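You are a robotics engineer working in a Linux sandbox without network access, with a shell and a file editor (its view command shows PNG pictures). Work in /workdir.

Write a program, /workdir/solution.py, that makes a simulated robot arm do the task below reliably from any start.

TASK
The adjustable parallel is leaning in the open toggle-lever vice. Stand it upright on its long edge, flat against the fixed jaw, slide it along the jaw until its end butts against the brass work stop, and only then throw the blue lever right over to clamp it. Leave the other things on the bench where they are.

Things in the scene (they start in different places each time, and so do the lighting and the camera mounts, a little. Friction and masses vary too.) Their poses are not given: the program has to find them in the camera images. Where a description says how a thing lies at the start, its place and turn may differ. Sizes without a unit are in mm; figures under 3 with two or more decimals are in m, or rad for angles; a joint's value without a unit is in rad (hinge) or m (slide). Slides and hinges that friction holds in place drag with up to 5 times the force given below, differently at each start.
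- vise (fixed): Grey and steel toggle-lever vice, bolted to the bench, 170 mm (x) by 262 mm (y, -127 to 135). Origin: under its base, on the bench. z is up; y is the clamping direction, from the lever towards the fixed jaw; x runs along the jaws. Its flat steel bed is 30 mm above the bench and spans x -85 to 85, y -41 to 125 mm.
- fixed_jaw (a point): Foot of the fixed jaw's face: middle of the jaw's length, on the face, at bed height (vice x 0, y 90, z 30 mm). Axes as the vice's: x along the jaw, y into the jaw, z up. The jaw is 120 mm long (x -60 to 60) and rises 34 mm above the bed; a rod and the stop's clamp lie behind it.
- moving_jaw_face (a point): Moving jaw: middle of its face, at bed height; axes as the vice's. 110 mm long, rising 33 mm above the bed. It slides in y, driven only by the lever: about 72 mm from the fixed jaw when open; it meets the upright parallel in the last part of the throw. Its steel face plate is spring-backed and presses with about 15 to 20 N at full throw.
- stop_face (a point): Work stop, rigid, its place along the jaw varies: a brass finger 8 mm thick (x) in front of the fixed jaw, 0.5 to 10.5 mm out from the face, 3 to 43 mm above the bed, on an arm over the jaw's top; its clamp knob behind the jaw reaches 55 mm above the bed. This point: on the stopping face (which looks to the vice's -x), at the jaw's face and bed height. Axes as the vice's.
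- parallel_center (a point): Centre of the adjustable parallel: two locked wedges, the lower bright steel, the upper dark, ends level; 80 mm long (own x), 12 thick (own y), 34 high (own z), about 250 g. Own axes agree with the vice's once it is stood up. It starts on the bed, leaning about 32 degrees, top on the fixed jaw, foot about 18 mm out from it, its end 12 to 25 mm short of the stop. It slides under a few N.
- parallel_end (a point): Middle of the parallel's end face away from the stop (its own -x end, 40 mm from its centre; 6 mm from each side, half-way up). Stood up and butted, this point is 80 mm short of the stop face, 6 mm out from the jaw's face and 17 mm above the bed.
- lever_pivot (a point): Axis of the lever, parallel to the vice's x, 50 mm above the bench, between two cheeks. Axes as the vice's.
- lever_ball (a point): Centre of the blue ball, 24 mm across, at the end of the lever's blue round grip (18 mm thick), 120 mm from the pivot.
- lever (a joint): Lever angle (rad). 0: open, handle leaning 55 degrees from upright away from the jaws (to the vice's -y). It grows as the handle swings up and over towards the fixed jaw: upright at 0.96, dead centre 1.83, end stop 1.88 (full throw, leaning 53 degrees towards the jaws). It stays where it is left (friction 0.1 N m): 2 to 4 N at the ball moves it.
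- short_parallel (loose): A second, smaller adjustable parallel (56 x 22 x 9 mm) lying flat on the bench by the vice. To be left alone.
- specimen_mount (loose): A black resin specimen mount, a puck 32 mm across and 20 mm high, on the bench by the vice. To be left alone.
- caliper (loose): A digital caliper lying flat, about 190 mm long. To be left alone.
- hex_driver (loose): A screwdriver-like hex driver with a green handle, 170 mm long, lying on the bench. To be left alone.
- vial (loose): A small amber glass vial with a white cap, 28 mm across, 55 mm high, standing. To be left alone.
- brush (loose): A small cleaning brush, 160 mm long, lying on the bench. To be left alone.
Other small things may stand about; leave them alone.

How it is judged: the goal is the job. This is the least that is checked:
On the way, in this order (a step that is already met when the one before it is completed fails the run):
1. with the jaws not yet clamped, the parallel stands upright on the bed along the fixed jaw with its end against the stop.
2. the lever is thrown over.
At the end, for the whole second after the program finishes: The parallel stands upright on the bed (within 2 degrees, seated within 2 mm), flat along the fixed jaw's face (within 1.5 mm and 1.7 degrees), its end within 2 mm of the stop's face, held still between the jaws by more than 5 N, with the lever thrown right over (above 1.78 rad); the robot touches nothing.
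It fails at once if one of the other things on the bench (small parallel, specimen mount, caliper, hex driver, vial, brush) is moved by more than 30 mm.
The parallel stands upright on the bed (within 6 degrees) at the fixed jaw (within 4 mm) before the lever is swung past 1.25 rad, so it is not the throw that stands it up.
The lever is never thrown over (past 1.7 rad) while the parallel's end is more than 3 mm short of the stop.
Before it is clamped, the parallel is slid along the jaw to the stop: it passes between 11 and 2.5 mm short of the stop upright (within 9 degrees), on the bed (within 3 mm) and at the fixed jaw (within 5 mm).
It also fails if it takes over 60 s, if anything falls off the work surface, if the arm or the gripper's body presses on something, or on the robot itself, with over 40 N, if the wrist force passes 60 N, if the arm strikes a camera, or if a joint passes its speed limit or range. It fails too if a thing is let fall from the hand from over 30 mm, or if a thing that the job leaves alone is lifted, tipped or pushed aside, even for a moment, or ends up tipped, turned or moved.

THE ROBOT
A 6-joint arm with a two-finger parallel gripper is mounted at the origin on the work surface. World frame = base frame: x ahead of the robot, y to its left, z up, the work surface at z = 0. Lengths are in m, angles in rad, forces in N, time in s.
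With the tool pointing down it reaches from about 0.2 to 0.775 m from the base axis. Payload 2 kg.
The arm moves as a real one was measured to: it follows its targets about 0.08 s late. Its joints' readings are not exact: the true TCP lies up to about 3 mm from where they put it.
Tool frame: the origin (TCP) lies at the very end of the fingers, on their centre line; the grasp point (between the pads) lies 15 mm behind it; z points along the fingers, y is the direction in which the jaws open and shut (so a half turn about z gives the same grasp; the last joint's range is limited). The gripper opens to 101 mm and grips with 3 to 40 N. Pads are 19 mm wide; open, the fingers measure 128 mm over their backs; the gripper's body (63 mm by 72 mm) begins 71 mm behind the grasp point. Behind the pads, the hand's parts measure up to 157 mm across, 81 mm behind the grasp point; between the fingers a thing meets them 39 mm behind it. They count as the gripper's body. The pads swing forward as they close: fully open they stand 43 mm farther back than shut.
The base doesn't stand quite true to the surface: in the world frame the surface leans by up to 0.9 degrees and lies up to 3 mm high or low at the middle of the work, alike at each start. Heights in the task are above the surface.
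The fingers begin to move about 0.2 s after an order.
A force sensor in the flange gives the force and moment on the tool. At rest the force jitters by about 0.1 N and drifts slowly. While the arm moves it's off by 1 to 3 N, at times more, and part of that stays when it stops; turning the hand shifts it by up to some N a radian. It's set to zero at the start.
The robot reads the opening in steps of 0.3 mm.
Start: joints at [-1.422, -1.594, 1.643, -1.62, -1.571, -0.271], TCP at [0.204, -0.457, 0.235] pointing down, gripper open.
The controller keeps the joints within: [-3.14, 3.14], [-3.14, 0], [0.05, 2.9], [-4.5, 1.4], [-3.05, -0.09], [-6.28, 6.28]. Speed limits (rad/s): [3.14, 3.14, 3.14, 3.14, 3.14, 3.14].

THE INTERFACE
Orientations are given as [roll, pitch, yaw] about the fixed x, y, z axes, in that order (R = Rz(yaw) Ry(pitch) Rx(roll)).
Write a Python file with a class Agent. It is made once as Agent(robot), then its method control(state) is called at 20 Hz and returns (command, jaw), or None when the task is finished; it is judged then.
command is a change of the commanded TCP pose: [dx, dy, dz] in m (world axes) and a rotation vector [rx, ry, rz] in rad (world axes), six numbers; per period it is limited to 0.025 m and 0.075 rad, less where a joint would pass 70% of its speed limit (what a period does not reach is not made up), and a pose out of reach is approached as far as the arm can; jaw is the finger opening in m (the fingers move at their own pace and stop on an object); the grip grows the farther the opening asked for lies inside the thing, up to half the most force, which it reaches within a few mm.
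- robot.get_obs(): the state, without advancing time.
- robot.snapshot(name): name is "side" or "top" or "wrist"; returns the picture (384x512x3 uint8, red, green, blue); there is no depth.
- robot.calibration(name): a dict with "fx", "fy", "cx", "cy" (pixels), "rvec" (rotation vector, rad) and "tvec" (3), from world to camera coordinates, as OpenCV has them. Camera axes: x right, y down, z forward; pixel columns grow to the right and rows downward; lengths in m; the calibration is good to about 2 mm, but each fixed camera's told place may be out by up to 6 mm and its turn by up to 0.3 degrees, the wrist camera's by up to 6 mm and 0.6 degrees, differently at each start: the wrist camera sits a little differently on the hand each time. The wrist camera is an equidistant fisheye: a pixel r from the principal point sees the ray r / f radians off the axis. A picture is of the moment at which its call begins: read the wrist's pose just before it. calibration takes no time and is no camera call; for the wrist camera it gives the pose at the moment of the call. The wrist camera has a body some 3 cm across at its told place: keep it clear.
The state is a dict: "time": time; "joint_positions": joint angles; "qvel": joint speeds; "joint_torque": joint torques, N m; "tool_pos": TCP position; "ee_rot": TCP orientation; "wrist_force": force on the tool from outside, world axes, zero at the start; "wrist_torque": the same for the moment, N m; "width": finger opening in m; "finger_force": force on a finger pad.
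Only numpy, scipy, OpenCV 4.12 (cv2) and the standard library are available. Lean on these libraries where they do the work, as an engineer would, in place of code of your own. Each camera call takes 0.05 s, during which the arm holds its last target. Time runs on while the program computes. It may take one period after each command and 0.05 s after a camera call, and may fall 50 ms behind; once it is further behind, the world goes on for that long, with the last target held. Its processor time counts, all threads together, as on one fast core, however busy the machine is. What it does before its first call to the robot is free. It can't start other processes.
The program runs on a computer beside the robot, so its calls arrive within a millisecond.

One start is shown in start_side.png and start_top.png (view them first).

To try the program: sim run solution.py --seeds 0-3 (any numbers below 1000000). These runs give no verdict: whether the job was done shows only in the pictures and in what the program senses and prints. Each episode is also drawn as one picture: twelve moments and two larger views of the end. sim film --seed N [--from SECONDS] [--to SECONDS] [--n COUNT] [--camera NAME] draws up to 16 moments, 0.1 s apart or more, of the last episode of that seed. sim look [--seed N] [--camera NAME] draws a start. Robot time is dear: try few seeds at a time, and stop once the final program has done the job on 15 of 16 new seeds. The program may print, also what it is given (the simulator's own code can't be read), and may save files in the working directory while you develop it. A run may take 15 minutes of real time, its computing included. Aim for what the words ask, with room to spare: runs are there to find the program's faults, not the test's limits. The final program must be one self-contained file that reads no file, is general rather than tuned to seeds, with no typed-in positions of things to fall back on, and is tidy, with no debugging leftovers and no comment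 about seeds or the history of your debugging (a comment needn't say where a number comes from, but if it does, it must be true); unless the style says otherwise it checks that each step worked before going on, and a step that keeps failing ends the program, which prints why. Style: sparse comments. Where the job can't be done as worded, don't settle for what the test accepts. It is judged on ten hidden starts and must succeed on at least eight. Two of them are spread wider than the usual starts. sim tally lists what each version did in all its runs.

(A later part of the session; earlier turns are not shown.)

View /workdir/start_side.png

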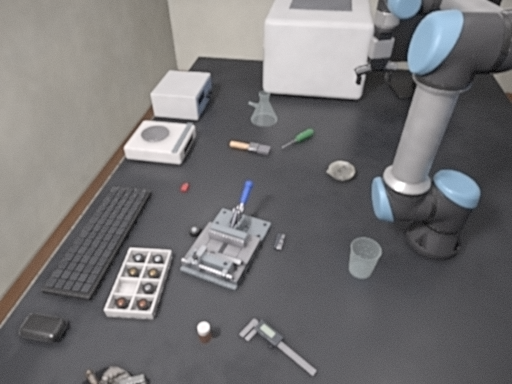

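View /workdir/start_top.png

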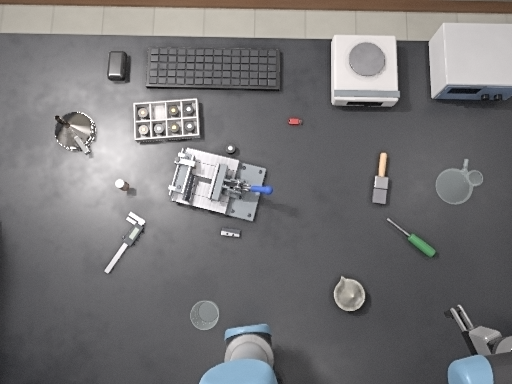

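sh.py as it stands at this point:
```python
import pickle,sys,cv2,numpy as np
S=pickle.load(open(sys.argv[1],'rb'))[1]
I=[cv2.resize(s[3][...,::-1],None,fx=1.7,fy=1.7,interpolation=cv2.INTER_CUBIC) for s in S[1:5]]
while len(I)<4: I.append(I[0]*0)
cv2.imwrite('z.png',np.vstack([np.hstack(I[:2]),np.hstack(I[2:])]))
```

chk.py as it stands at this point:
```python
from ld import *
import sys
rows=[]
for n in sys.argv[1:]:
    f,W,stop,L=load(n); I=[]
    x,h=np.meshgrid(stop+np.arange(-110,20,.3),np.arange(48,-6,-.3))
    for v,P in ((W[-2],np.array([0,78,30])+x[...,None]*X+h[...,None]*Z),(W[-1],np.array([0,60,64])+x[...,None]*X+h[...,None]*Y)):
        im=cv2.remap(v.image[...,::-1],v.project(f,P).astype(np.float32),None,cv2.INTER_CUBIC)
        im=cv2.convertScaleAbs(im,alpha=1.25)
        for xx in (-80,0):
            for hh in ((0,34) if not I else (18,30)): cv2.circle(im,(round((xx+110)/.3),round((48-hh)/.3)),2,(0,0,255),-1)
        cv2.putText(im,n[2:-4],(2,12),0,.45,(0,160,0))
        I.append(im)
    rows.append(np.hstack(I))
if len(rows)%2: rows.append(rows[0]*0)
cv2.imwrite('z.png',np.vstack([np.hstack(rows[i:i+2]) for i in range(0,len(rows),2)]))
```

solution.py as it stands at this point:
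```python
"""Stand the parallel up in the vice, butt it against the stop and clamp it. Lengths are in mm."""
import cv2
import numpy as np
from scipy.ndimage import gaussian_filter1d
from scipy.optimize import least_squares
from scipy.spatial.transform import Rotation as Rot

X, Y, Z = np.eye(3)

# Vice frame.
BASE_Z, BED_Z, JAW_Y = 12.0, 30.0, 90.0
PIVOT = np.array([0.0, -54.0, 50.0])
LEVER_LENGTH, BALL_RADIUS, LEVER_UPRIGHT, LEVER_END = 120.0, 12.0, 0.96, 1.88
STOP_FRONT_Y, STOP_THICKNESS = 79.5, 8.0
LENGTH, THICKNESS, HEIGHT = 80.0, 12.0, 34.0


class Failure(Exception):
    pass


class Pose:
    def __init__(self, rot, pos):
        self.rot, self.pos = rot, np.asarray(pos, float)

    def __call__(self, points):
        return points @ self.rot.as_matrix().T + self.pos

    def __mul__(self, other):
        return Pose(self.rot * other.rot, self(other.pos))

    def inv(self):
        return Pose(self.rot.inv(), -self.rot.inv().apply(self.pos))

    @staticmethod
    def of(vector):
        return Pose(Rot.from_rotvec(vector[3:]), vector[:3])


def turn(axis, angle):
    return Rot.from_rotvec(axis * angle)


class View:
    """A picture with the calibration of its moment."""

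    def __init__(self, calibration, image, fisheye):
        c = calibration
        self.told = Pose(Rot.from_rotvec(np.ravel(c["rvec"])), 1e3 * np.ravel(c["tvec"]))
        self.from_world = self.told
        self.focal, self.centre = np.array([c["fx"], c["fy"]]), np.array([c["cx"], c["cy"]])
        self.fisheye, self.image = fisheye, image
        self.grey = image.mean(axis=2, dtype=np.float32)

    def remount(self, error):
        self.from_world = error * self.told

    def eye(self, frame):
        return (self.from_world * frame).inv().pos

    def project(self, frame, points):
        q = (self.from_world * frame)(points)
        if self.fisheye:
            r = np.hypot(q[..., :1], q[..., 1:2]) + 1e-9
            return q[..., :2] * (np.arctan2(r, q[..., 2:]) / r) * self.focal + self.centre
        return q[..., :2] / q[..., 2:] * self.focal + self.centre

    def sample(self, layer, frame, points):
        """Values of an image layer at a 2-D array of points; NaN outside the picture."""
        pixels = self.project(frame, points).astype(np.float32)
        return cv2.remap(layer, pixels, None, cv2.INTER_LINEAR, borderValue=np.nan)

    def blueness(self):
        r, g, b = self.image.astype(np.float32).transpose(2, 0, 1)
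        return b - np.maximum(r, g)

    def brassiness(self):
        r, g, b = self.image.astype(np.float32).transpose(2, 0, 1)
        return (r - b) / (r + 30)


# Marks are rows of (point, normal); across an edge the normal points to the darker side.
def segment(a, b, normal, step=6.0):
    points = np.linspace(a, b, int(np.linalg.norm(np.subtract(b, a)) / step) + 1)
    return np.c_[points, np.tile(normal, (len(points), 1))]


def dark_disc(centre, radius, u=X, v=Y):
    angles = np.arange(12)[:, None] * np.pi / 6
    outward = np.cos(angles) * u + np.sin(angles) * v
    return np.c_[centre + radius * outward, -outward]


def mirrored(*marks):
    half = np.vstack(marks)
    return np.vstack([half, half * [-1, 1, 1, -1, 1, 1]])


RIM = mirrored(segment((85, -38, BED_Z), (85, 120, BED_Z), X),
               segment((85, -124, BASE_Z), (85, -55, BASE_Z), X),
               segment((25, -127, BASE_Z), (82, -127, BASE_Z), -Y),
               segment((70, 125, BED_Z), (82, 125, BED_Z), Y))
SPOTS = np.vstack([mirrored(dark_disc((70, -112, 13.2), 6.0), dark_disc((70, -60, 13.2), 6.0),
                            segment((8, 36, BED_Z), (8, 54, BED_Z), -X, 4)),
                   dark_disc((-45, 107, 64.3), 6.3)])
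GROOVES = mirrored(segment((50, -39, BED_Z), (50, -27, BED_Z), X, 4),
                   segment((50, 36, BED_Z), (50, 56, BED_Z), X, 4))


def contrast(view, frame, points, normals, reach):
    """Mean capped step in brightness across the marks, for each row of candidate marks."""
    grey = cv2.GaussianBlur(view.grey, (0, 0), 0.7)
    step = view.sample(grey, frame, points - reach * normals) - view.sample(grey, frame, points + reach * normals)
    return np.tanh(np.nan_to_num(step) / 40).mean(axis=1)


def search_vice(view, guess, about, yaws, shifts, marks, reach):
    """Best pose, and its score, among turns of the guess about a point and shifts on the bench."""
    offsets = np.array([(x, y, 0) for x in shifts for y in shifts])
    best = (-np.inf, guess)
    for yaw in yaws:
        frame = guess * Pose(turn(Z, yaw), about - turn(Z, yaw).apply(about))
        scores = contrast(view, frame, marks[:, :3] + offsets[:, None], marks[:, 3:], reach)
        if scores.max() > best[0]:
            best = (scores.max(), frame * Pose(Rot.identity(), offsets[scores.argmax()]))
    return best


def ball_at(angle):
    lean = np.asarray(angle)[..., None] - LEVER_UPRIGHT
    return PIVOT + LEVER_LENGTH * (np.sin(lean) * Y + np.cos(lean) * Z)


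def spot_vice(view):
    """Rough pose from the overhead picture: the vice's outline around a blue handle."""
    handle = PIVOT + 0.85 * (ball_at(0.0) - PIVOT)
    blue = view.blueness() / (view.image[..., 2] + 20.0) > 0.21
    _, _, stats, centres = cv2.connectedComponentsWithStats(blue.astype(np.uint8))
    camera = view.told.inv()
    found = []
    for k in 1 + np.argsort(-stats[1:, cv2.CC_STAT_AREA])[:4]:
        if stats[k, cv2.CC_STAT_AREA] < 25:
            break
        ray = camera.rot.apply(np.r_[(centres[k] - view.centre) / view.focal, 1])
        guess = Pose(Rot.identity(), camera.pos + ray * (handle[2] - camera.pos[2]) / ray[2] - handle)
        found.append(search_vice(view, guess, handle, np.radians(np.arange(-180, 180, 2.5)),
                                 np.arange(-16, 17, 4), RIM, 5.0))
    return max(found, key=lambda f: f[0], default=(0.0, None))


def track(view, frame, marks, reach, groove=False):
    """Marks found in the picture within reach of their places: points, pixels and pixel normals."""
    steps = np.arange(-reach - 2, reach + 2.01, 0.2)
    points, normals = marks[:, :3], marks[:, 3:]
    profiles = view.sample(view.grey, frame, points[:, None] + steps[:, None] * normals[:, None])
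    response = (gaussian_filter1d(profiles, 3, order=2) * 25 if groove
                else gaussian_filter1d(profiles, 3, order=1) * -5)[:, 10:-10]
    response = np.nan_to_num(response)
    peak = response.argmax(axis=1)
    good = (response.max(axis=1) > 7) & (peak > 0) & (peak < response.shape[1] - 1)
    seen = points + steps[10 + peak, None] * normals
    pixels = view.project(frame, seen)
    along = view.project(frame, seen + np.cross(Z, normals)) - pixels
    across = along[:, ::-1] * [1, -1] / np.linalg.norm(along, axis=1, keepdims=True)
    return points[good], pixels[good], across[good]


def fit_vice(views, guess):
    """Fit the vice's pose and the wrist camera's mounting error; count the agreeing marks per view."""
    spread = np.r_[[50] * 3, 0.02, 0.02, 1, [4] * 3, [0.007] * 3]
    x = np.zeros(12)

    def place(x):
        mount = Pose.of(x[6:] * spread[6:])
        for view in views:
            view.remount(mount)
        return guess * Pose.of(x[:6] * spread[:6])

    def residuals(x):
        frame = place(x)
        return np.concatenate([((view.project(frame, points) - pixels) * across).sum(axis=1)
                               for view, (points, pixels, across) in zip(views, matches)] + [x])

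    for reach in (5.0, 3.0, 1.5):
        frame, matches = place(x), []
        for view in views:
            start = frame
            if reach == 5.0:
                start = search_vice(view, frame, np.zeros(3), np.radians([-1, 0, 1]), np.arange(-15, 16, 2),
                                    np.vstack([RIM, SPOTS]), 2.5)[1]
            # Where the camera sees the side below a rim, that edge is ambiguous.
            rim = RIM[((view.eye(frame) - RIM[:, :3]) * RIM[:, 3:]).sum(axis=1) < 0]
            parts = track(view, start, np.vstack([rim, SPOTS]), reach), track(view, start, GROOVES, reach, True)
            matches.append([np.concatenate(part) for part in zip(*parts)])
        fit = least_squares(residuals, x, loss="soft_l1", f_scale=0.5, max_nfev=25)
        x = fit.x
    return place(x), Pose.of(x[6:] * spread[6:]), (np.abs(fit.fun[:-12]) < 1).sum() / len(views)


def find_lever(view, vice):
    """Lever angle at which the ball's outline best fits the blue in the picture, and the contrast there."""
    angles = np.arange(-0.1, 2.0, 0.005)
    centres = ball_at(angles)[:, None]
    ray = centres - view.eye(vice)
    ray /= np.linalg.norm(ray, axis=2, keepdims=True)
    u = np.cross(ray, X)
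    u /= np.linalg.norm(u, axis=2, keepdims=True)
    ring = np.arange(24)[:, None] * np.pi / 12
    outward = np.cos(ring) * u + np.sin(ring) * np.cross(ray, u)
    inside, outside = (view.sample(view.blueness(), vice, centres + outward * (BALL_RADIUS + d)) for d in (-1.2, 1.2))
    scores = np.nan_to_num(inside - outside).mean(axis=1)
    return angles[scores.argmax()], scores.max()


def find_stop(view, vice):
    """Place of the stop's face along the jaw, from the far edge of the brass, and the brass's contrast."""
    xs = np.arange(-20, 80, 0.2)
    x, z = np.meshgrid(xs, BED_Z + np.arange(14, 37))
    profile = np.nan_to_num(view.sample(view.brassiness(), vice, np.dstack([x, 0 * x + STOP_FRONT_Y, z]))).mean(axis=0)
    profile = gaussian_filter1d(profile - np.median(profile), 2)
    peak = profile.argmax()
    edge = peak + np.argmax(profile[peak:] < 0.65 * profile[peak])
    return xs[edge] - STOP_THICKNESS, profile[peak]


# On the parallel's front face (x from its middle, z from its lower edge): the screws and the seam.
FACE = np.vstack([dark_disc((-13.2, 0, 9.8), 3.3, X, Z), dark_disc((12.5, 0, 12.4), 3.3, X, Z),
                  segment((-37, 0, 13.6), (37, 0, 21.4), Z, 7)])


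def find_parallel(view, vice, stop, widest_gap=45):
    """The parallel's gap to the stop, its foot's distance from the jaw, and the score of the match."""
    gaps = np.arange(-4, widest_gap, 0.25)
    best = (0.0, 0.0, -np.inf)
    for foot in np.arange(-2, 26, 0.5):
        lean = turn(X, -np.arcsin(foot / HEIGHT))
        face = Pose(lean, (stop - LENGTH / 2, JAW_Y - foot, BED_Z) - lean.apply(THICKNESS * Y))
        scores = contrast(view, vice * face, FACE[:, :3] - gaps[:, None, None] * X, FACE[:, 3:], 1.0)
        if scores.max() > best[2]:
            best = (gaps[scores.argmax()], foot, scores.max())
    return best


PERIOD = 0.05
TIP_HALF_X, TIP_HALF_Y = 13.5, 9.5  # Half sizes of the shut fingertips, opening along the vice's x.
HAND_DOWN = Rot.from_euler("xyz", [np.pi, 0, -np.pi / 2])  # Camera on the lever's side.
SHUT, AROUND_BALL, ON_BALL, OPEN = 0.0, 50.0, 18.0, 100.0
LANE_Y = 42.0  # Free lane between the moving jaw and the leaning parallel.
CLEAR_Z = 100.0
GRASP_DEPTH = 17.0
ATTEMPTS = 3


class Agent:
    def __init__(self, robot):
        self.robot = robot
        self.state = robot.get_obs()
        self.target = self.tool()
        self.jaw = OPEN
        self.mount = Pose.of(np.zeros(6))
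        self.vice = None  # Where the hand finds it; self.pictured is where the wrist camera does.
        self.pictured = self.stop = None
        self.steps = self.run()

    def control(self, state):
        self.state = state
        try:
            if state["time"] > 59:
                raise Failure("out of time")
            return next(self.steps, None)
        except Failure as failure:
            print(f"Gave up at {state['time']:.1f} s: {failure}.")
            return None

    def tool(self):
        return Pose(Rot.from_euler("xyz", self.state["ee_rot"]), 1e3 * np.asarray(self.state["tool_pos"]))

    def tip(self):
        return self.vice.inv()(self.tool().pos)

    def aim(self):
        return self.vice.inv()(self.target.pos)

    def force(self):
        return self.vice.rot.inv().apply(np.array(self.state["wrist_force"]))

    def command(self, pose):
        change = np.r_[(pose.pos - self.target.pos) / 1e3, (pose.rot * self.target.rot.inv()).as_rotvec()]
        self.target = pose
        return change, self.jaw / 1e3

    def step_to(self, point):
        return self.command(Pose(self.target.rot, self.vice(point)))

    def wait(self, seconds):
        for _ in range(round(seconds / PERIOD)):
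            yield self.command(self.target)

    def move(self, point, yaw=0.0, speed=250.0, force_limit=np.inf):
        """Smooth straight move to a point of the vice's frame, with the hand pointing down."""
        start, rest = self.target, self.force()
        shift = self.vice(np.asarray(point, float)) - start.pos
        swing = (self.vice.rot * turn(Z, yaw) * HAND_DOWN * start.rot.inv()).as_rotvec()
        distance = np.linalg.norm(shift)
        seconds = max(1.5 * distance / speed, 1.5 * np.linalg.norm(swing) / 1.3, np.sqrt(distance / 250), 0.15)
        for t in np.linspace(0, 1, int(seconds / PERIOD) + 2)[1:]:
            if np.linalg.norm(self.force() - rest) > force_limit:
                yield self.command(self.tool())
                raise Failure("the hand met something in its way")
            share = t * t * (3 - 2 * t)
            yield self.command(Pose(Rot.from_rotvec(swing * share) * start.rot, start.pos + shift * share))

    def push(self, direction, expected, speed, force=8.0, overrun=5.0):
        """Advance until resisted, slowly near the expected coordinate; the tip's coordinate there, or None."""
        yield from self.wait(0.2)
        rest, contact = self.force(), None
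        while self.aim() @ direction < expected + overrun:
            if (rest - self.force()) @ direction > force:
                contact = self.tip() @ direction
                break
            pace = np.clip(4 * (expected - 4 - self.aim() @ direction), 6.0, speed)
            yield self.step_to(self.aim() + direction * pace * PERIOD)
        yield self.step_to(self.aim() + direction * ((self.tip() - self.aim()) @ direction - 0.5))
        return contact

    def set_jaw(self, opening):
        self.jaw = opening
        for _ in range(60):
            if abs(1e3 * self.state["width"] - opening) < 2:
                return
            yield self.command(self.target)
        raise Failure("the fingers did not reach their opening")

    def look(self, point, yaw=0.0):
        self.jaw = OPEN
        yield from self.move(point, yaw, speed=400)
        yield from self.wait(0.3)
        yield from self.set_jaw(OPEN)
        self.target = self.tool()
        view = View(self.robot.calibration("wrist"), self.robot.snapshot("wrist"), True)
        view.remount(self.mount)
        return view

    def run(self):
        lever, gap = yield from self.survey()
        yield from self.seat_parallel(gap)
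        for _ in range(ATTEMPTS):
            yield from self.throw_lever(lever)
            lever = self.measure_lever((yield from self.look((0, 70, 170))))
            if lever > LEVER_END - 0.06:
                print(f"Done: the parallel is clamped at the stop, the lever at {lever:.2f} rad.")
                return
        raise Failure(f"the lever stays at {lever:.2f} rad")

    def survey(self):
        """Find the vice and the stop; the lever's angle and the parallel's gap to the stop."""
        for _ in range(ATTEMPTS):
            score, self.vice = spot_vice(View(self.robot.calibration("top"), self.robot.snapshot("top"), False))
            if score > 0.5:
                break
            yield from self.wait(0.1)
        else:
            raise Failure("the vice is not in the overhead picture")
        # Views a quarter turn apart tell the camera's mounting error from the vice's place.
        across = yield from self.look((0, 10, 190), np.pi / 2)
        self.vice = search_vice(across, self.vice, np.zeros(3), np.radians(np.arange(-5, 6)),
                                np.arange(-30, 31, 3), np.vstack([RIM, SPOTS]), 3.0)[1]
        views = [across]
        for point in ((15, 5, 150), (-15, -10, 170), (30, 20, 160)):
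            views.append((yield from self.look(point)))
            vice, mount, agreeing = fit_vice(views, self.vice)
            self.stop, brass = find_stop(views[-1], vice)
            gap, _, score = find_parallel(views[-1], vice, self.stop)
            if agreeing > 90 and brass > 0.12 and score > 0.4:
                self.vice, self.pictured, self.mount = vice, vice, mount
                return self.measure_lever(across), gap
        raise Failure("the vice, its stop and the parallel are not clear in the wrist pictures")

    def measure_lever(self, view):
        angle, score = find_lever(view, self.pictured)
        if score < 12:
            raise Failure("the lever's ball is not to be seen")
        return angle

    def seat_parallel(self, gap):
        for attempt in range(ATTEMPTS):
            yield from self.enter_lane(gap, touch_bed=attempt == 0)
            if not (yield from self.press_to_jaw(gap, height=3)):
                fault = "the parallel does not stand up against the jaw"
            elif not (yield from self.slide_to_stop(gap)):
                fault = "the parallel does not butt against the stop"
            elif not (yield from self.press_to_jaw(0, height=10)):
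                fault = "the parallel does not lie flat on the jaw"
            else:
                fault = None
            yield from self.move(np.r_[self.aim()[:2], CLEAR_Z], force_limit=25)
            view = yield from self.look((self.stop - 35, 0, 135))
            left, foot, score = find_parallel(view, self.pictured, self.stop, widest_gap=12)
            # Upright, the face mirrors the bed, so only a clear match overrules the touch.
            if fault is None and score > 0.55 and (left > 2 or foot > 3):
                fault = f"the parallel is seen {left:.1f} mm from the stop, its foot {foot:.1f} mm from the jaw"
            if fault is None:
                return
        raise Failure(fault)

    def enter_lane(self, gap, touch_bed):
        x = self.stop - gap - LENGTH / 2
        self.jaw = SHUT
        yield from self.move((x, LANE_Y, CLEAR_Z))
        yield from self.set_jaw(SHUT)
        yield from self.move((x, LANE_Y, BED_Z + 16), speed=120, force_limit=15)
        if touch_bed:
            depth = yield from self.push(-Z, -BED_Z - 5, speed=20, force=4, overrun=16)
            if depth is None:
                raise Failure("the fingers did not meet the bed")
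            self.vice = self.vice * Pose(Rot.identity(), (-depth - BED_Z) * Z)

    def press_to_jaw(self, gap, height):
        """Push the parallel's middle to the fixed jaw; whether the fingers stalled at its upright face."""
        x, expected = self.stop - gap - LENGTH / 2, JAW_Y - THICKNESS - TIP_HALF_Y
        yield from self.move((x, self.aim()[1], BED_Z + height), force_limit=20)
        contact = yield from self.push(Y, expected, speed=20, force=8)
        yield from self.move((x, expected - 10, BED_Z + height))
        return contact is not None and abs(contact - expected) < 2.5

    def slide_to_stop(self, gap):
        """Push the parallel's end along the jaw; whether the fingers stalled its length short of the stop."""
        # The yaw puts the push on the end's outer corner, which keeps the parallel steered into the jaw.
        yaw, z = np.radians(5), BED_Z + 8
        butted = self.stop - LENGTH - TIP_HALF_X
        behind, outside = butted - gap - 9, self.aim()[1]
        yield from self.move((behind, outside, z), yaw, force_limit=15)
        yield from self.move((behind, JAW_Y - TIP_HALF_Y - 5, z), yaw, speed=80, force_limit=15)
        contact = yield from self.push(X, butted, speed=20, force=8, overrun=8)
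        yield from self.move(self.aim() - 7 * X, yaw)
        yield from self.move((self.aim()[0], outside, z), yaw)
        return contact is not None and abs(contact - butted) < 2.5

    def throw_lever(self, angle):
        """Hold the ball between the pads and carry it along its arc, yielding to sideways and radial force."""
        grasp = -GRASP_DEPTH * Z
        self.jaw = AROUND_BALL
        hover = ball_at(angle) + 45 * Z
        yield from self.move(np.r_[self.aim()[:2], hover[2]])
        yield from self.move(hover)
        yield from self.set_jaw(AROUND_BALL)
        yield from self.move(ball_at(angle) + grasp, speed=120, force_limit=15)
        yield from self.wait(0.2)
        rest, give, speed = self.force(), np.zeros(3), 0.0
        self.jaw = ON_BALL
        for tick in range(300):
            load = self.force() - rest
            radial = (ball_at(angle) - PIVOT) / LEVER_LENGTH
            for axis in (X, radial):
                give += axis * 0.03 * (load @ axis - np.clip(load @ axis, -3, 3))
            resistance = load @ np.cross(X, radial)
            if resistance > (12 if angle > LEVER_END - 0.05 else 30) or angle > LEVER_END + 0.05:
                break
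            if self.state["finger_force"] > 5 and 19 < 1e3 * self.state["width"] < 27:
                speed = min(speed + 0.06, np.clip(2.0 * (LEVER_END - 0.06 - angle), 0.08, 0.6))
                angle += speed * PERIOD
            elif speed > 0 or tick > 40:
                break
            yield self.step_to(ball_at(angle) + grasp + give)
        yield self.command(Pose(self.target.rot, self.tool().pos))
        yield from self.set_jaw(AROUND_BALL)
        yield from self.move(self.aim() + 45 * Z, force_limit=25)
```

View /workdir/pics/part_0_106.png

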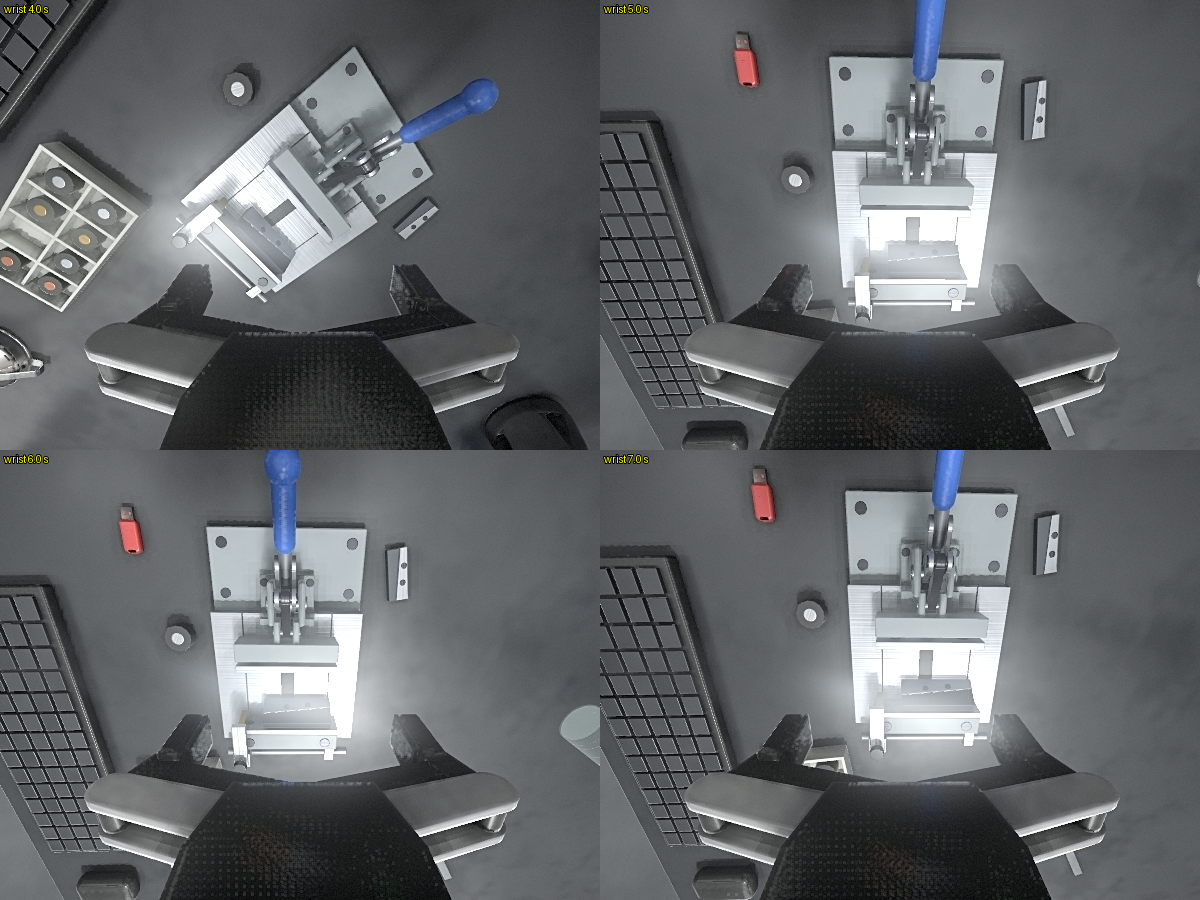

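```bash
cd /workdir; python3 - <<'E'
s=open('solution.py').read()
def rep(a,b):
    global s
    assert a in s,a
    s=s.replace(a,b)
a=s.index("        views = [across]"); b=s.index("        raise Failure(\"the vice, its stop")
s=s[:a]+'''        views, readings = [across], []
        # Glare off the bed can wash a view out; a faint reading counts once another angle confirms it.
        for point, yaw in (((15, 5, 150), 0), ((-43, 19, 150), -35), ((0, 45, 130), 0), ((-60, 35, 150), -55)):
            views.append((yield from self.look(point, np.radians(yaw))))
            vice, mount, agreeing = fit_vice(views, self.vice)
            stop, brass = find_stop(views[-1], vice)
            gap, _, score = find_parallel(views[-1], vice, stop)
            if agreeing < 90 or brass < 0.06 or score < 0.15:
                continue
            if (brass > 0.2 and score > 0.6) or any(np.allclose((stop, gap), r, atol=2) for r in readings):
                self.vice, self.pictured, self.mount, self.stop = vice, vice, mount, stop
                return self.measure_lever(across), gap
            readings.append((stop, gap))
'''+s[b:]
rep("0.65 * profile[peak]","0.57 * profile[peak]")
rep("if score < 12:","if score < 8:")
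open('solution.py','w').write(s)
E
cat solution.py wrap.py > dev.py; sim run dev.py --seeds 106 | grep -v drawn; python3 sh.py d/r64[12]_16.pkl;  python3 chk.py d/r491_135.pkl d/r585_-102.pkl d/r461_-80.pkl d/r553_93.pkl d/r563_-10.pkl d/r587_-2.pkl d/r523_2.pkl $(ls -t d/r* | head -1)
```

View /workdir/z.png

```text
seed 106: ran (32.96 s, 0.41 s of it while the program computed)
  peaks (forces smoothed over 0.04 s; joint_speed as a share of its limit): {'wrist_N': 16.12, 'joint_speed': 0.4}
  printed:
    spot_vice (0.95, array([642.1,  16.6,   0. ]), array([0., 0., 0.]))
    fit_vice (array([642. ,  16.6,   3.5]), array([ 0.51, -0.91, -1.62]), array([ 0.1, -1.2, -0.5]), array([ 0.05, -0.14, -0.05]), 170.0)
    find_stop [48.8   0.19]
    find_parallel [20.5  16.5   0.35]
    fit_vice (array([642. ,  16.5,   3.6]), array([ 0.5 , -0.8 , -1.51]), array([ 0.8, -1. , -0.4]), array([ 0.1 , -0.27,  0.01]), 160.33333333333334)
    find_stop [48.2   0.25]
    find_parallel [19.75 18.    0.54]
    find_lever [1.000e-02 2.779e+01]
    push [-0. -0. -1.] t 10.9 expected -35.0 got -29.1
    push [0. 1. 0.] t 13.6 expected 68.5 got 68.0
    push [1. 0. 0.] t 17.4 expected -45.3 got -44.5
    push [0. 1. 0.] t 20.1 expected 68.5 got 68.1
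    find_parallel [-1.   -1.    0.14]
    find_lever [ 1.87 28.04]
    Done: the parallel is clamped at the stop, the lever at 1.87 rad.
    d/r642_16.pkl
1 run
```

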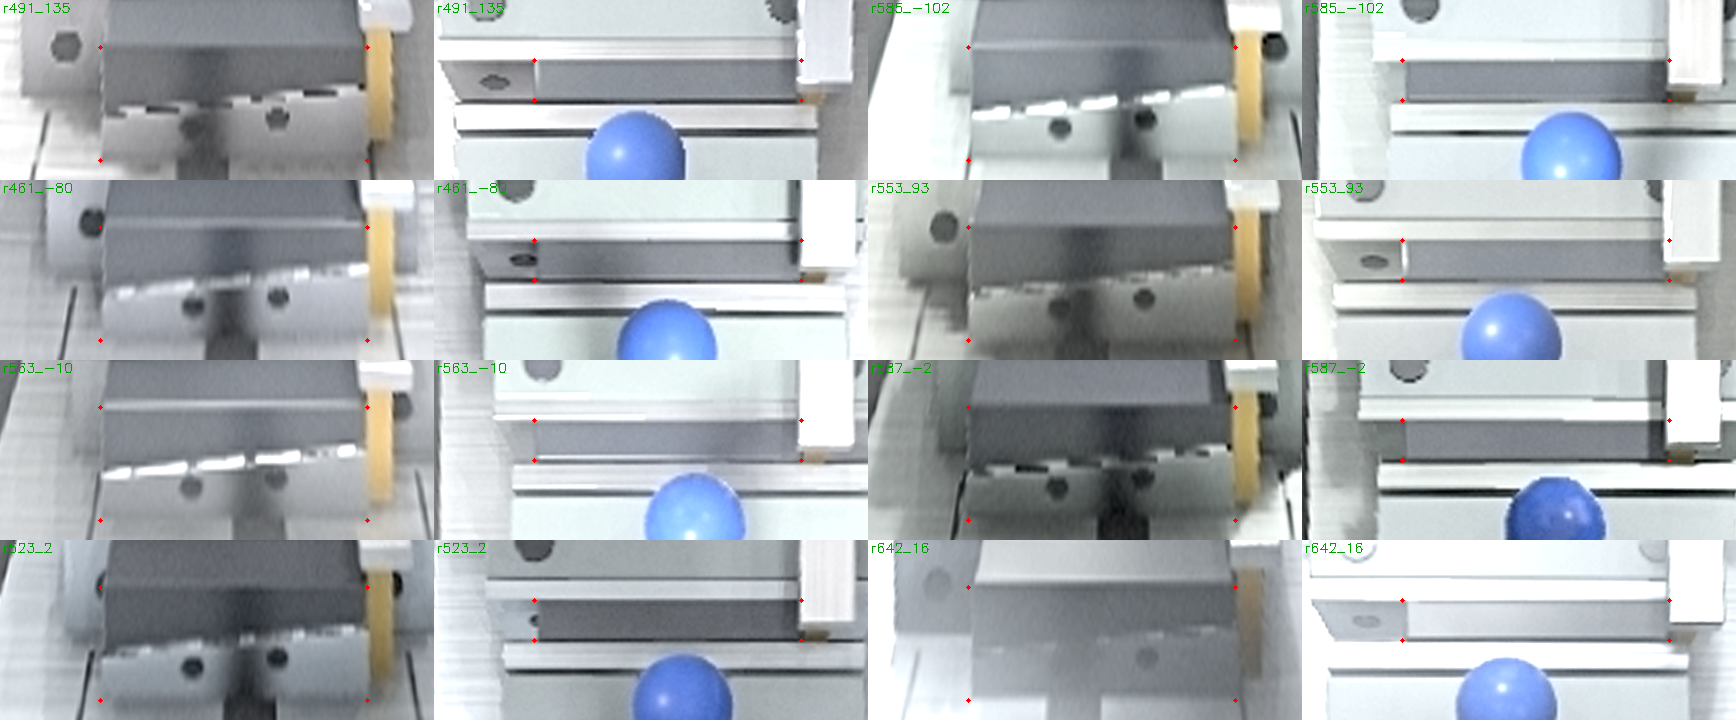

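```bash
cd /workdir; python3 - <<'E'
s=open('solution.py').read()
def rep(a,b):
    global s
    assert a in s,a
    s=s.replace(a,b)
rep('''"""Fit the vice's pose and the wrist camera's mounting error; count the agreeing marks per view."""''','''"""The vice's pose, the wrist camera's mounting error, and the number of agreeing marks per view."""''')
rep("r, g, b = self.image.astype(np.float32).transpose(2, 0, 1)\n        return (r - b)","r, _, b = self.image.astype(np.float32).transpose(2, 0, 1)\n        return (r - b)")
open('solution.py','w').write(s)
E
sed -n '235,470p' solution.py; awk 'length>120' solution.py
```

```bash
cd /workdir; sim run solution.py --seeds 2000-2007
```

```text
    for foot in np.arange(-2, 26, 0.5):
        lean = turn(X, -np.arcsin(foot / HEIGHT))
        face = Pose(lean, (stop - LENGTH / 2, JAW_Y - foot, BED_Z) - lean.apply(THICKNESS * Y))
        scores = contrast(view, vice * face, FACE[:, :3] - gaps[:, None, None] * X, FACE[:, 3:], 1.0)
        if scores.max() > best[2]:
            best = (gaps[scores.argmax()], foot, scores.max())
    return best


PERIOD = 0.05
TIP_HALF_X, TIP_HALF_Y = 13.5, 9.5  # Half sizes of the shut fingertips, opening along the vice's x.
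HAND_DOWN = Rot.from_euler("xyz", [np.pi, 0, -np.pi / 2])  # Camera on the lever's side.
SHUT, AROUND_BALL, ON_BALL, OPEN = 0.0, 50.0, 18.0, 100.0
LANE_Y = 42.0  # Free lane between the moving jaw and the leaning parallel.
CLEAR_Z = 100.0
GRASP_DEPTH = 17.0
ATTEMPTS = 3


class Agent:
    def __init__(self, robot):
        self.robot = robot
        self.state = robot.get_obs()
        self.target = self.tool()
        self.jaw = OPEN
        self.mount = Pose.of(np.zeros(6))
        self.vice = None  # Where the hand finds it; self.pictured is where the wrist camera does.
        self.pictured = self.stop = None
        self.steps = self.run()

    def control(self, state):
        self.state = state
        try:
            if state["time"] > 59:
                raise Failure("out of time")
            return next(self.steps, None)
        except Failure as failure:
            print(f"Gave up at {state['time']:.1f} s: {failure}.")
            return None

    def tool(self):
        return Pose(Rot.from_euler("xyz", self.state["ee_rot"]), 1e3 * np.asarray(self.state["tool_pos"]))

    def tip(self):
        return self.vice.inv()(self.tool().pos)

    def aim(self):
        return self.vice.inv()(self.target.pos)

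    def force(self):
        return self.vice.rot.inv().apply(np.array(self.state["wrist_force"]))

    def command(self, pose):
        change = np.r_[(pose.pos - self.target.pos) / 1e3, (pose.rot * self.target.rot.inv()).as_rotvec()]
        self.target = pose
        return change, self.jaw / 1e3

    def step_to(self, point):
        return self.command(Pose(self.target.rot, self.vice(point)))

    def wait(self, seconds):
        for _ in range(round(seconds / PERIOD)):
            yield self.command(self.target)

    def move(self, point, yaw=0.0, speed=250.0, force_limit=np.inf):
        """Smooth straight move to a point of the vice's frame, with the hand pointing down."""
        start, rest = self.target, self.force()
        shift = self.vice(np.asarray(point, float)) - start.pos
        swing = (self.vice.rot * turn(Z, yaw) * HAND_DOWN * start.rot.inv()).as_rotvec()
        distance = np.linalg.norm(shift)
        seconds = max(1.5 * distance / speed, 1.5 * np.linalg.norm(swing) / 1.3, np.sqrt(distance / 250), 0.15)
        for t in np.linspace(0, 1, int(seconds / PERIOD) + 2)[1:]:
            if np.linalg.norm(self.force() - rest) > force_limit:
                yield self.command(self.tool())
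                raise Failure("the hand met something in its way")
            share = t * t * (3 - 2 * t)
            yield self.command(Pose(Rot.from_rotvec(swing * share) * start.rot, start.pos + shift * share))

    def push(self, direction, expected, speed, force=8.0, overrun=5.0):
        """Advance until resisted, slowly near the expected coordinate; the tip's coordinate there, or None."""
        yield from self.wait(0.2)
        rest, contact = self.force(), None
        while self.aim() @ direction < expected + overrun:
            if (rest - self.force()) @ direction > force:
                contact = self.tip() @ direction
                break
            pace = np.clip(4 * (expected - 4 - self.aim() @ direction), 6.0, speed)
            yield self.step_to(self.aim() + direction * pace * PERIOD)
        yield self.step_to(self.aim() + direction * ((self.tip() - self.aim()) @ direction - 0.5))
        return contact

    def set_jaw(self, opening):
        self.jaw = opening
        for _ in range(60):
            if abs(1e3 * self.state["width"] - opening) < 2:
                return
            yield self.command(self.target)
        raise Failure("the fingers did not reach their opening")

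    def look(self, point, yaw=0.0):
        self.jaw = OPEN
        yield from self.move(point, yaw, speed=400)
        yield from self.wait(0.3)
        yield from self.set_jaw(OPEN)
        self.target = self.tool()
        view = View(self.robot.calibration("wrist"), self.robot.snapshot("wrist"), True)
        view.remount(self.mount)
        return view

    def run(self):
        lever, gap = yield from self.survey()
        yield from self.seat_parallel(gap)
        for _ in range(ATTEMPTS):
            yield from self.throw_lever(lever)
            lever = self.measure_lever((yield from self.look((0, 70, 170))))
            if lever > LEVER_END - 0.06:
                print(f"Done: the parallel is clamped at the stop, the lever at {lever:.2f} rad.")
                return
        raise Failure(f"the lever stays at {lever:.2f} rad")

    def survey(self):
        """Find the vice and the stop; the lever's angle and the parallel's gap to the stop."""
        for _ in range(ATTEMPTS):
            score, self.vice = spot_vice(View(self.robot.calibration("top"), self.robot.snapshot("top"), False))
            if score > 0.5:
                break
            yield from self.wait(0.1)
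        else:
            raise Failure("the vice is not in the overhead picture")
        # Views a quarter turn apart tell the camera's mounting error from the vice's place.
        across = yield from self.look((0, 10, 190), np.pi / 2)
        self.vice = search_vice(across, self.vice, np.zeros(3), np.radians(np.arange(-5, 6)),
                                np.arange(-30, 31, 3), np.vstack([RIM, SPOTS]), 3.0)[1]
        views, readings = [across], []
        # Glare off the bed can wash a view out; a faint reading counts once another angle confirms it.
        for point, yaw in (((15, 5, 150), 0), ((-43, 19, 150), -35), ((0, 45, 130), 0), ((-60, 35, 150), -55)):
            views.append((yield from self.look(point, np.radians(yaw))))
            vice, mount, agreeing = fit_vice(views, self.vice)
            stop, brass = find_stop(views[-1], vice)
            gap, _, score = find_parallel(views[-1], vice, stop)
            if agreeing < 90 or brass < 0.06 or score < 0.15:
                continue
            if (brass > 0.2 and score > 0.6) or any(np.allclose((stop, gap), r, atol=2) for r in readings):
                self.vice, self.pictured, self.mount, self.stop = vice, vice, mount, stop
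                return self.measure_lever(across), gap
            readings.append((stop, gap))
        raise Failure("the vice, its stop and the parallel are not clear in the wrist pictures")

    def measure_lever(self, view):
        angle, score = find_lever(view, self.pictured)
        if score < 8:
            raise Failure("the lever's ball is not to be seen")
        return angle

    def seat_parallel(self, gap):
        for attempt in range(ATTEMPTS):
            yield from self.enter_lane(gap, touch_bed=attempt == 0)
            if not (yield from self.press_to_jaw(gap, height=3)):
                fault = "the parallel does not stand up against the jaw"
            elif not (yield from self.slide_to_stop(gap)):
                fault = "the parallel does not butt against the stop"
            elif not (yield from self.press_to_jaw(0, height=10)):
                fault = "the parallel does not lie flat on the jaw"
            else:
                fault = None
            yield from self.move(np.r_[self.aim()[:2], CLEAR_Z], force_limit=25)
            view = yield from self.look((self.stop - 35, 0, 135))
            left, foot, score = find_parallel(view, self.pictured, self.stop, widest_gap=12)
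            # Upright, the face mirrors the bed, so only a clear match overrules the touch.
            if fault is None and score > 0.55 and (left > 2 or foot > 3):
                fault = f"the parallel is seen {left:.1f} mm from the stop, its foot {foot:.1f} mm from the jaw"
            if fault is None:
                return
        raise Failure(fault)

    def enter_lane(self, gap, touch_bed):
        x = self.stop - gap - LENGTH / 2
        self.jaw = SHUT
        yield from self.move((x, LANE_Y, CLEAR_Z))
        yield from self.set_jaw(SHUT)
        yield from self.move((x, LANE_Y, BED_Z + 16), speed=120, force_limit=15)
        if touch_bed:
            depth = yield from self.push(-Z, -BED_Z - 5, speed=20, force=4, overrun=16)
            if depth is None:
                raise Failure("the fingers did not meet the bed")
            self.vice = self.vice * Pose(Rot.identity(), (-depth - BED_Z) * Z)

    def press_to_jaw(self, gap, height):
        """Push the parallel's middle to the fixed jaw; whether the fingers stalled at its upright face."""
        x, expected = self.stop - gap - LENGTH / 2, JAW_Y - THICKNESS - TIP_HALF_Y
        yield from self.move((x, self.aim()[1], BED_Z + height), force_limit=20)
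        contact = yield from self.push(Y, expected, speed=20, force=8)
        yield from self.move((x, expected - 10, BED_Z + height))
        return contact is not None and abs(contact - expected) < 2.5

    def slide_to_stop(self, gap):
        """Push the parallel's end along the jaw; whether the fingers stalled its length short of the stop."""
        # The yaw puts the push on the end's outer corner, which keeps the parallel steered into the jaw.
        yaw, z = np.radians(5), BED_Z + 8
        butted = self.stop - LENGTH - TIP_HALF_X
        behind, outside = butted - gap - 9, self.aim()[1]
        yield from self.move((behind, outside, z), yaw, force_limit=15)
        yield from self.move((behind, JAW_Y - TIP_HALF_Y - 5, z), yaw, speed=80, force_limit=15)
        contact = yield from self.push(X, butted, speed=20, force=8, overrun=8)
        yield from self.move(self.aim() - 7 * X, yaw)
        yield from self.move((self.aim()[0], outside, z), yaw)
        return contact is not None and abs(contact - butted) < 2.5

    def throw_lever(self, angle):
        """Hold the ball between the pads and carry it along its arc, yielding to sideways and radial force."""
        grasp = -GRASP_DEPTH * Z
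        self.jaw = AROUND_BALL
        hover = ball_at(angle) + 45 * Z
        yield from self.move(np.r_[self.aim()[:2], hover[2]])
        yield from self.move(hover)
        yield from self.set_jaw(AROUND_BALL)
        yield from self.move(ball_at(angle) + grasp, speed=120, force_limit=15)
        yield from self.wait(0.2)
        rest, give, speed = self.force(), np.zeros(3), 0.0
        self.jaw = ON_BALL
        for tick in range(300):
            load = self.force() - rest
            radial = (ball_at(angle) - PIVOT) / LEVER_LENGTH
            for axis in (X, radial):
                give += axis * 0.03 * (load @ axis - np.clip(load @ axis, -3, 3))
            resistance = load @ np.cross(X, radial)
            if resistance > (12 if angle > LEVER_END - 0.05 else 30) or angle > LEVER_END + 0.05:
                break
            if self.state["finger_force"] > 5 and 19 < 1e3 * self.state["width"] < 27:
                speed = min(speed + 0.06, np.clip(2.0 * (LEVER_END - 0.06 - angle), 0.08, 0.6))
                angle += speed * PERIOD
            elif speed > 0 or tick > 40:
                break
            yield self.step_to(ball_at(angle) + grasp + give)
        yield self.command(Pose(self.target.rot, self.tool().pos))
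        yield from self.set_jaw(AROUND_BALL)
```

```text
seed 2000: ran (32.74 s, 0.29 s of it while the program computed)
  peaks (forces smoothed over 0.04 s; joint_speed as a share of its limit): {'wrist_N': 17.21, 'joint_speed': 0.4}
  printed:
    Done: the parallel is clamped at the stop, the lever at 1.89 rad.
seed 2001: ran (31.1 s, 0.3 s of it while the program computed)
  peaks (forces smoothed over 0.04 s; joint_speed as a share of its limit): {'wrist_N': 17.63, 'joint_speed': 0.41}
  printed:
    Done: the parallel is clamped at the stop, the lever at 1.88 rad.
seed 2002: ran (30.97 s, 0.42 s of it while the program computed)
  peaks (forces smoothed over 0.04 s; joint_speed as a share of its limit): {'wrist_N': 16.33, 'joint_speed': 0.4}
  printed:
    Done: the parallel is clamped at the stop, the lever at 1.89 rad.
seed 2003: ran (30.13 s, 0.13 s of it while the program computed)
  peaks (forces smoothed over 0.04 s; joint_speed as a share of its limit): {'wrist_N': 19.23, 'joint_speed': 0.4}
  printed:
    Done: the parallel is clamped at the stop, the lever at 1.89 rad.
seed 2004: ran (30.68 s, 0.18 s of it while the program computed)
  peaks (forces smoothed over 0.04 s; joint_speed as a share of its limit): {'wrist_N': 16.34, 'joint_speed': 0.41}
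  printed:
    Done: the parallel is clamped at the stop, the lever at 1.89 rad.
seed 2005: ran (31.36 s, 0.21 s of it while the program computed)
  peaks (forces smoothed over 0.04 s; joint_speed as a share of its limit): {'wrist_N': 18.04, 'joint_speed': 0.4}
  printed:
    Done: the parallel is clamped at the stop, the lever at 1.88 rad.
seed 2006: ran (31.15 s, 0.35 s of it while the program computed)
  peaks (forces smoothed over 0.04 s; joint_speed as a share of its limit): {'wrist_N': 15.56, 'joint_speed': 0.4}
  printed:
    Done: the parallel is clamped at the stop, the lever at 1.90 rad.
seed 2007: ran (30.65 s, 0.35 s of it while the program computed)
  peaks (forces smoothed over 0.04 s; joint_speed as a share of its limit): {'wrist_N': 15.64, 'joint_speed': 0.4}
  printed:
    Done: the parallel is clamped at the stop, the lever at 1.88 rad.
seed 2000 drawn, picture: /workdir/pics/film_26_2000.png
seed 2001 drawn, picture: /workdir/pics/film_26_2001.png
seed 2002 drawn, picture: /workdir/pics/film_26_2002.png
seed 2003 drawn, picture: /workdir/pics/film_26_2003.png
seed 2004 drawn, picture: /workdir/pics/film_26_2004.png
seed 2005 drawn, picture: /workdir/pics/film_26_2005.png
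seed 2006 drawn, picture: /workdir/pics/film_26_2006.png
seed 2007 drawn, picture: /workdir/pics/film_26_2007.png
8 run
```

```bash
cd /workdir; sim run solution.py --seeds 2008-2015 | grep -v drawn; python3 - <<'E'
import cv2,glob,numpy as np
I=[]
for s in range(2000,2016):
    im=cv2.imread(glob.glob(f'pics/film_*_{s}.png')[0])[675:,:600]
    c=cv2.resize(im[110:300,190:410],None,fx=2,fy=2,interpolation=cv2.INTER_CUBIC); cv2.putText(c,str(s),(4,18),0,.6,(0,255,0),2); I.append(c)
cv2.imwrite('z.png',np.vstack([np.hstack(I[i:i+4]) for i in range(0,16,4)]))
E
sim tally
```

View /workdir/z.png

```text
seed 2008: ran (31.57 s, 0.27 s of it while the program computed)
  peaks (forces smoothed over 0.04 s; joint_speed as a share of its limit): {'wrist_N': 20.95, 'joint_speed': 0.4}
  printed:
    Done: the parallel is clamped at the stop, the lever at 1.88 rad.
seed 2009: ran (30.56 s, 0.16 s of it while the program computed)
  peaks (forces smoothed over 0.04 s; joint_speed as a share of its limit): {'wrist_N': 13.81, 'joint_speed': 0.4}
  printed:
    Done: the parallel is clamped at the stop, the lever at 1.88 rad.
seed 2010: ran (31.83 s, 0.13 s of it while the program computed)
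  peaks (forces smoothed over 0.04 s; joint_speed as a share of its limit): {'wrist_N': 18.15, 'joint_speed': 0.4}
  printed:
    Done: the parallel is clamped at the stop, the lever at 1.90 rad.
seed 2011: ran (31.14 s, 0.34 s of it while the program computed)
  peaks (forces smoothed over 0.04 s; joint_speed as a share of its limit): {'wrist_N': 17.24, 'joint_speed': 0.4}
  printed:
    Done: the parallel is clamped at the stop, the lever at 1.88 rad.
seed 2012: ran (31.55 s, 0.35 s of it while the program computed)
  peaks (forces smoothed over 0.04 s; joint_speed as a share of its limit): {'wrist_N': 18.68, 'joint_speed': 0.4}
  printed:
    Done: the parallel is clamped at the stop, the lever at 1.89 rad.
seed 2013: ran (29.98 s, 0.28 s of it while the program computed)
  peaks (forces smoothed over 0.04 s; joint_speed as a share of its limit): {'wrist_N': 15.72, 'joint_speed': 0.4}
  printed:
    Done: the parallel is clamped at the stop, the lever at 1.87 rad.
seed 2014: ran (30.32 s, 0.27 s of it while the program computed)
  peaks (forces smoothed over 0.04 s; joint_speed as a share of its limit): {'wrist_N': 15.62, 'joint_speed': 0.41}
  printed:
    Done: the parallel is clamped at the stop, the lever at 1.88 rad.
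seed 2015: ran (31.89 s, 0.29 s of it while the program computed)
  peaks (forces smoothed over 0.04 s; joint_speed as a share of its limit): {'wrist_N': 16.94, 'joint_speed': 0.41}
  printed:
    Done: the parallel is clamped at the stop, the lever at 1.88 rad.
8 run
version 1, p0.py: 1 runs, on seeds 0; peak wrist force 0 N, highest fall 0 mm, largest shift of a thing to be left alone 0 mm
version 2, p1.py: 2 runs, on seeds 0-1; peak wrist force 2 N, highest fall 0 mm, largest shift of a thing to be left alone 0 mm
version 3, dev.py: 1 runs, on seeds 0; peak wrist force 11 N, highest fall 0 mm, largest shift of a thing to be left alone 0 mm
version 4, dev.py: 1 runs, on seeds 1; peak wrist force 17 N, highest fall 0 mm, largest shift of a thing to be left alone 0 mm
version 5, dev.py: 4 runs, on seeds 2-5; peak wrist force 19 N, highest fall 0 mm, largest shift of a thing to be left alone 0 mm
version 6, dev.py: 8 runs, on seeds 100-107; peak wrist force 20 N, highest fall 0 mm, largest shift of a thing to be left alone 0 mm
version 7, dev.py: 1 runs, on seeds 106; peak wrist force 16 N, highest fall 0 mm, largest shift of a thing to be left alone 0 mm
version 8, solution.py as it stands: 16 runs, on seeds 2000-2015; peak wrist force 21 N, highest fall 0 mm, largest shift of a thing to be left alone 0 mm
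```

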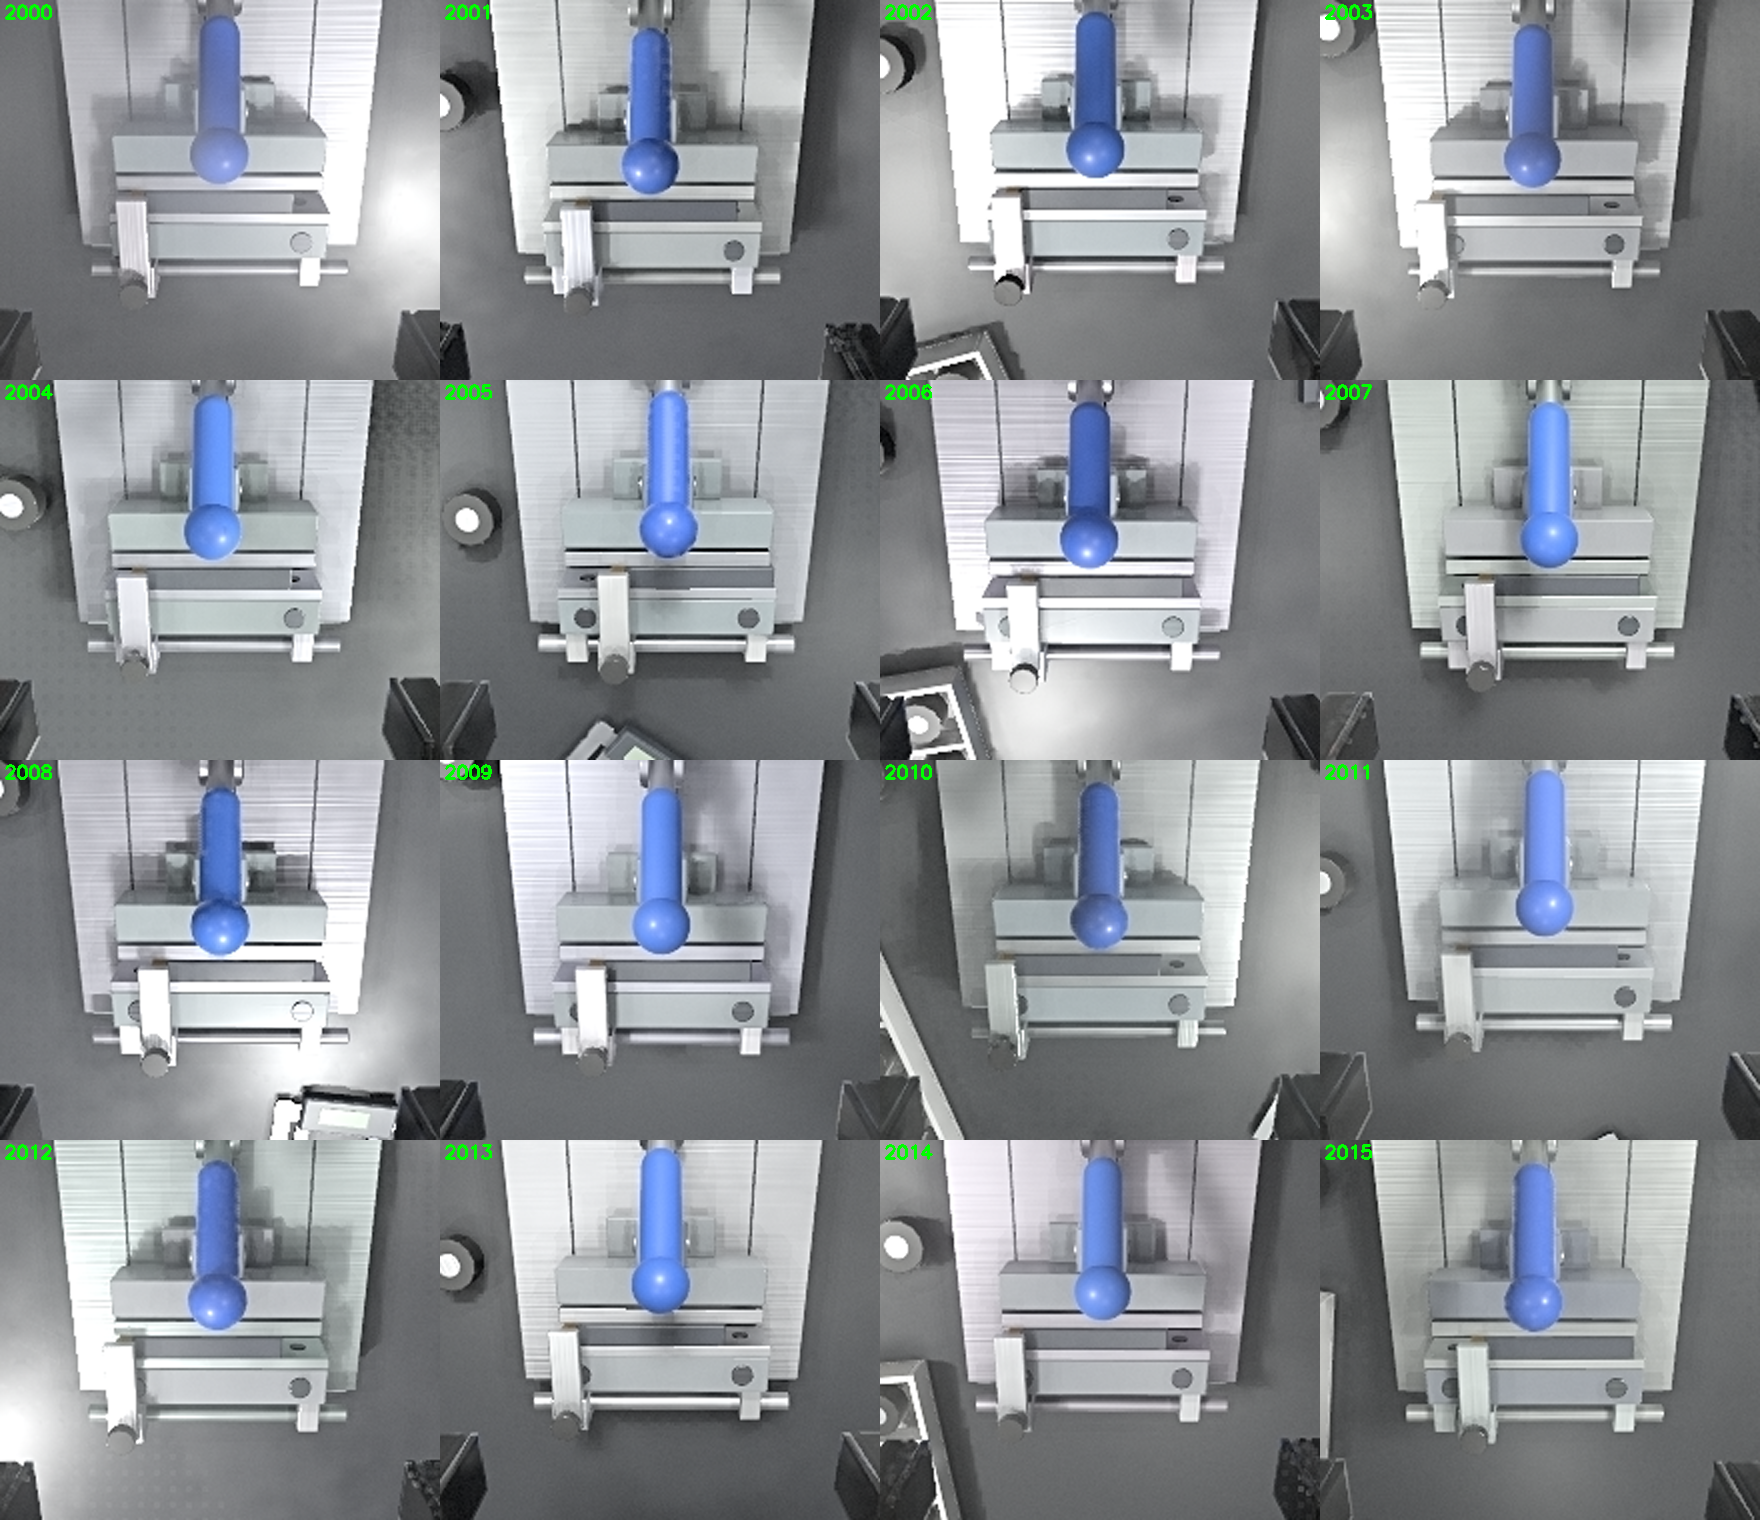

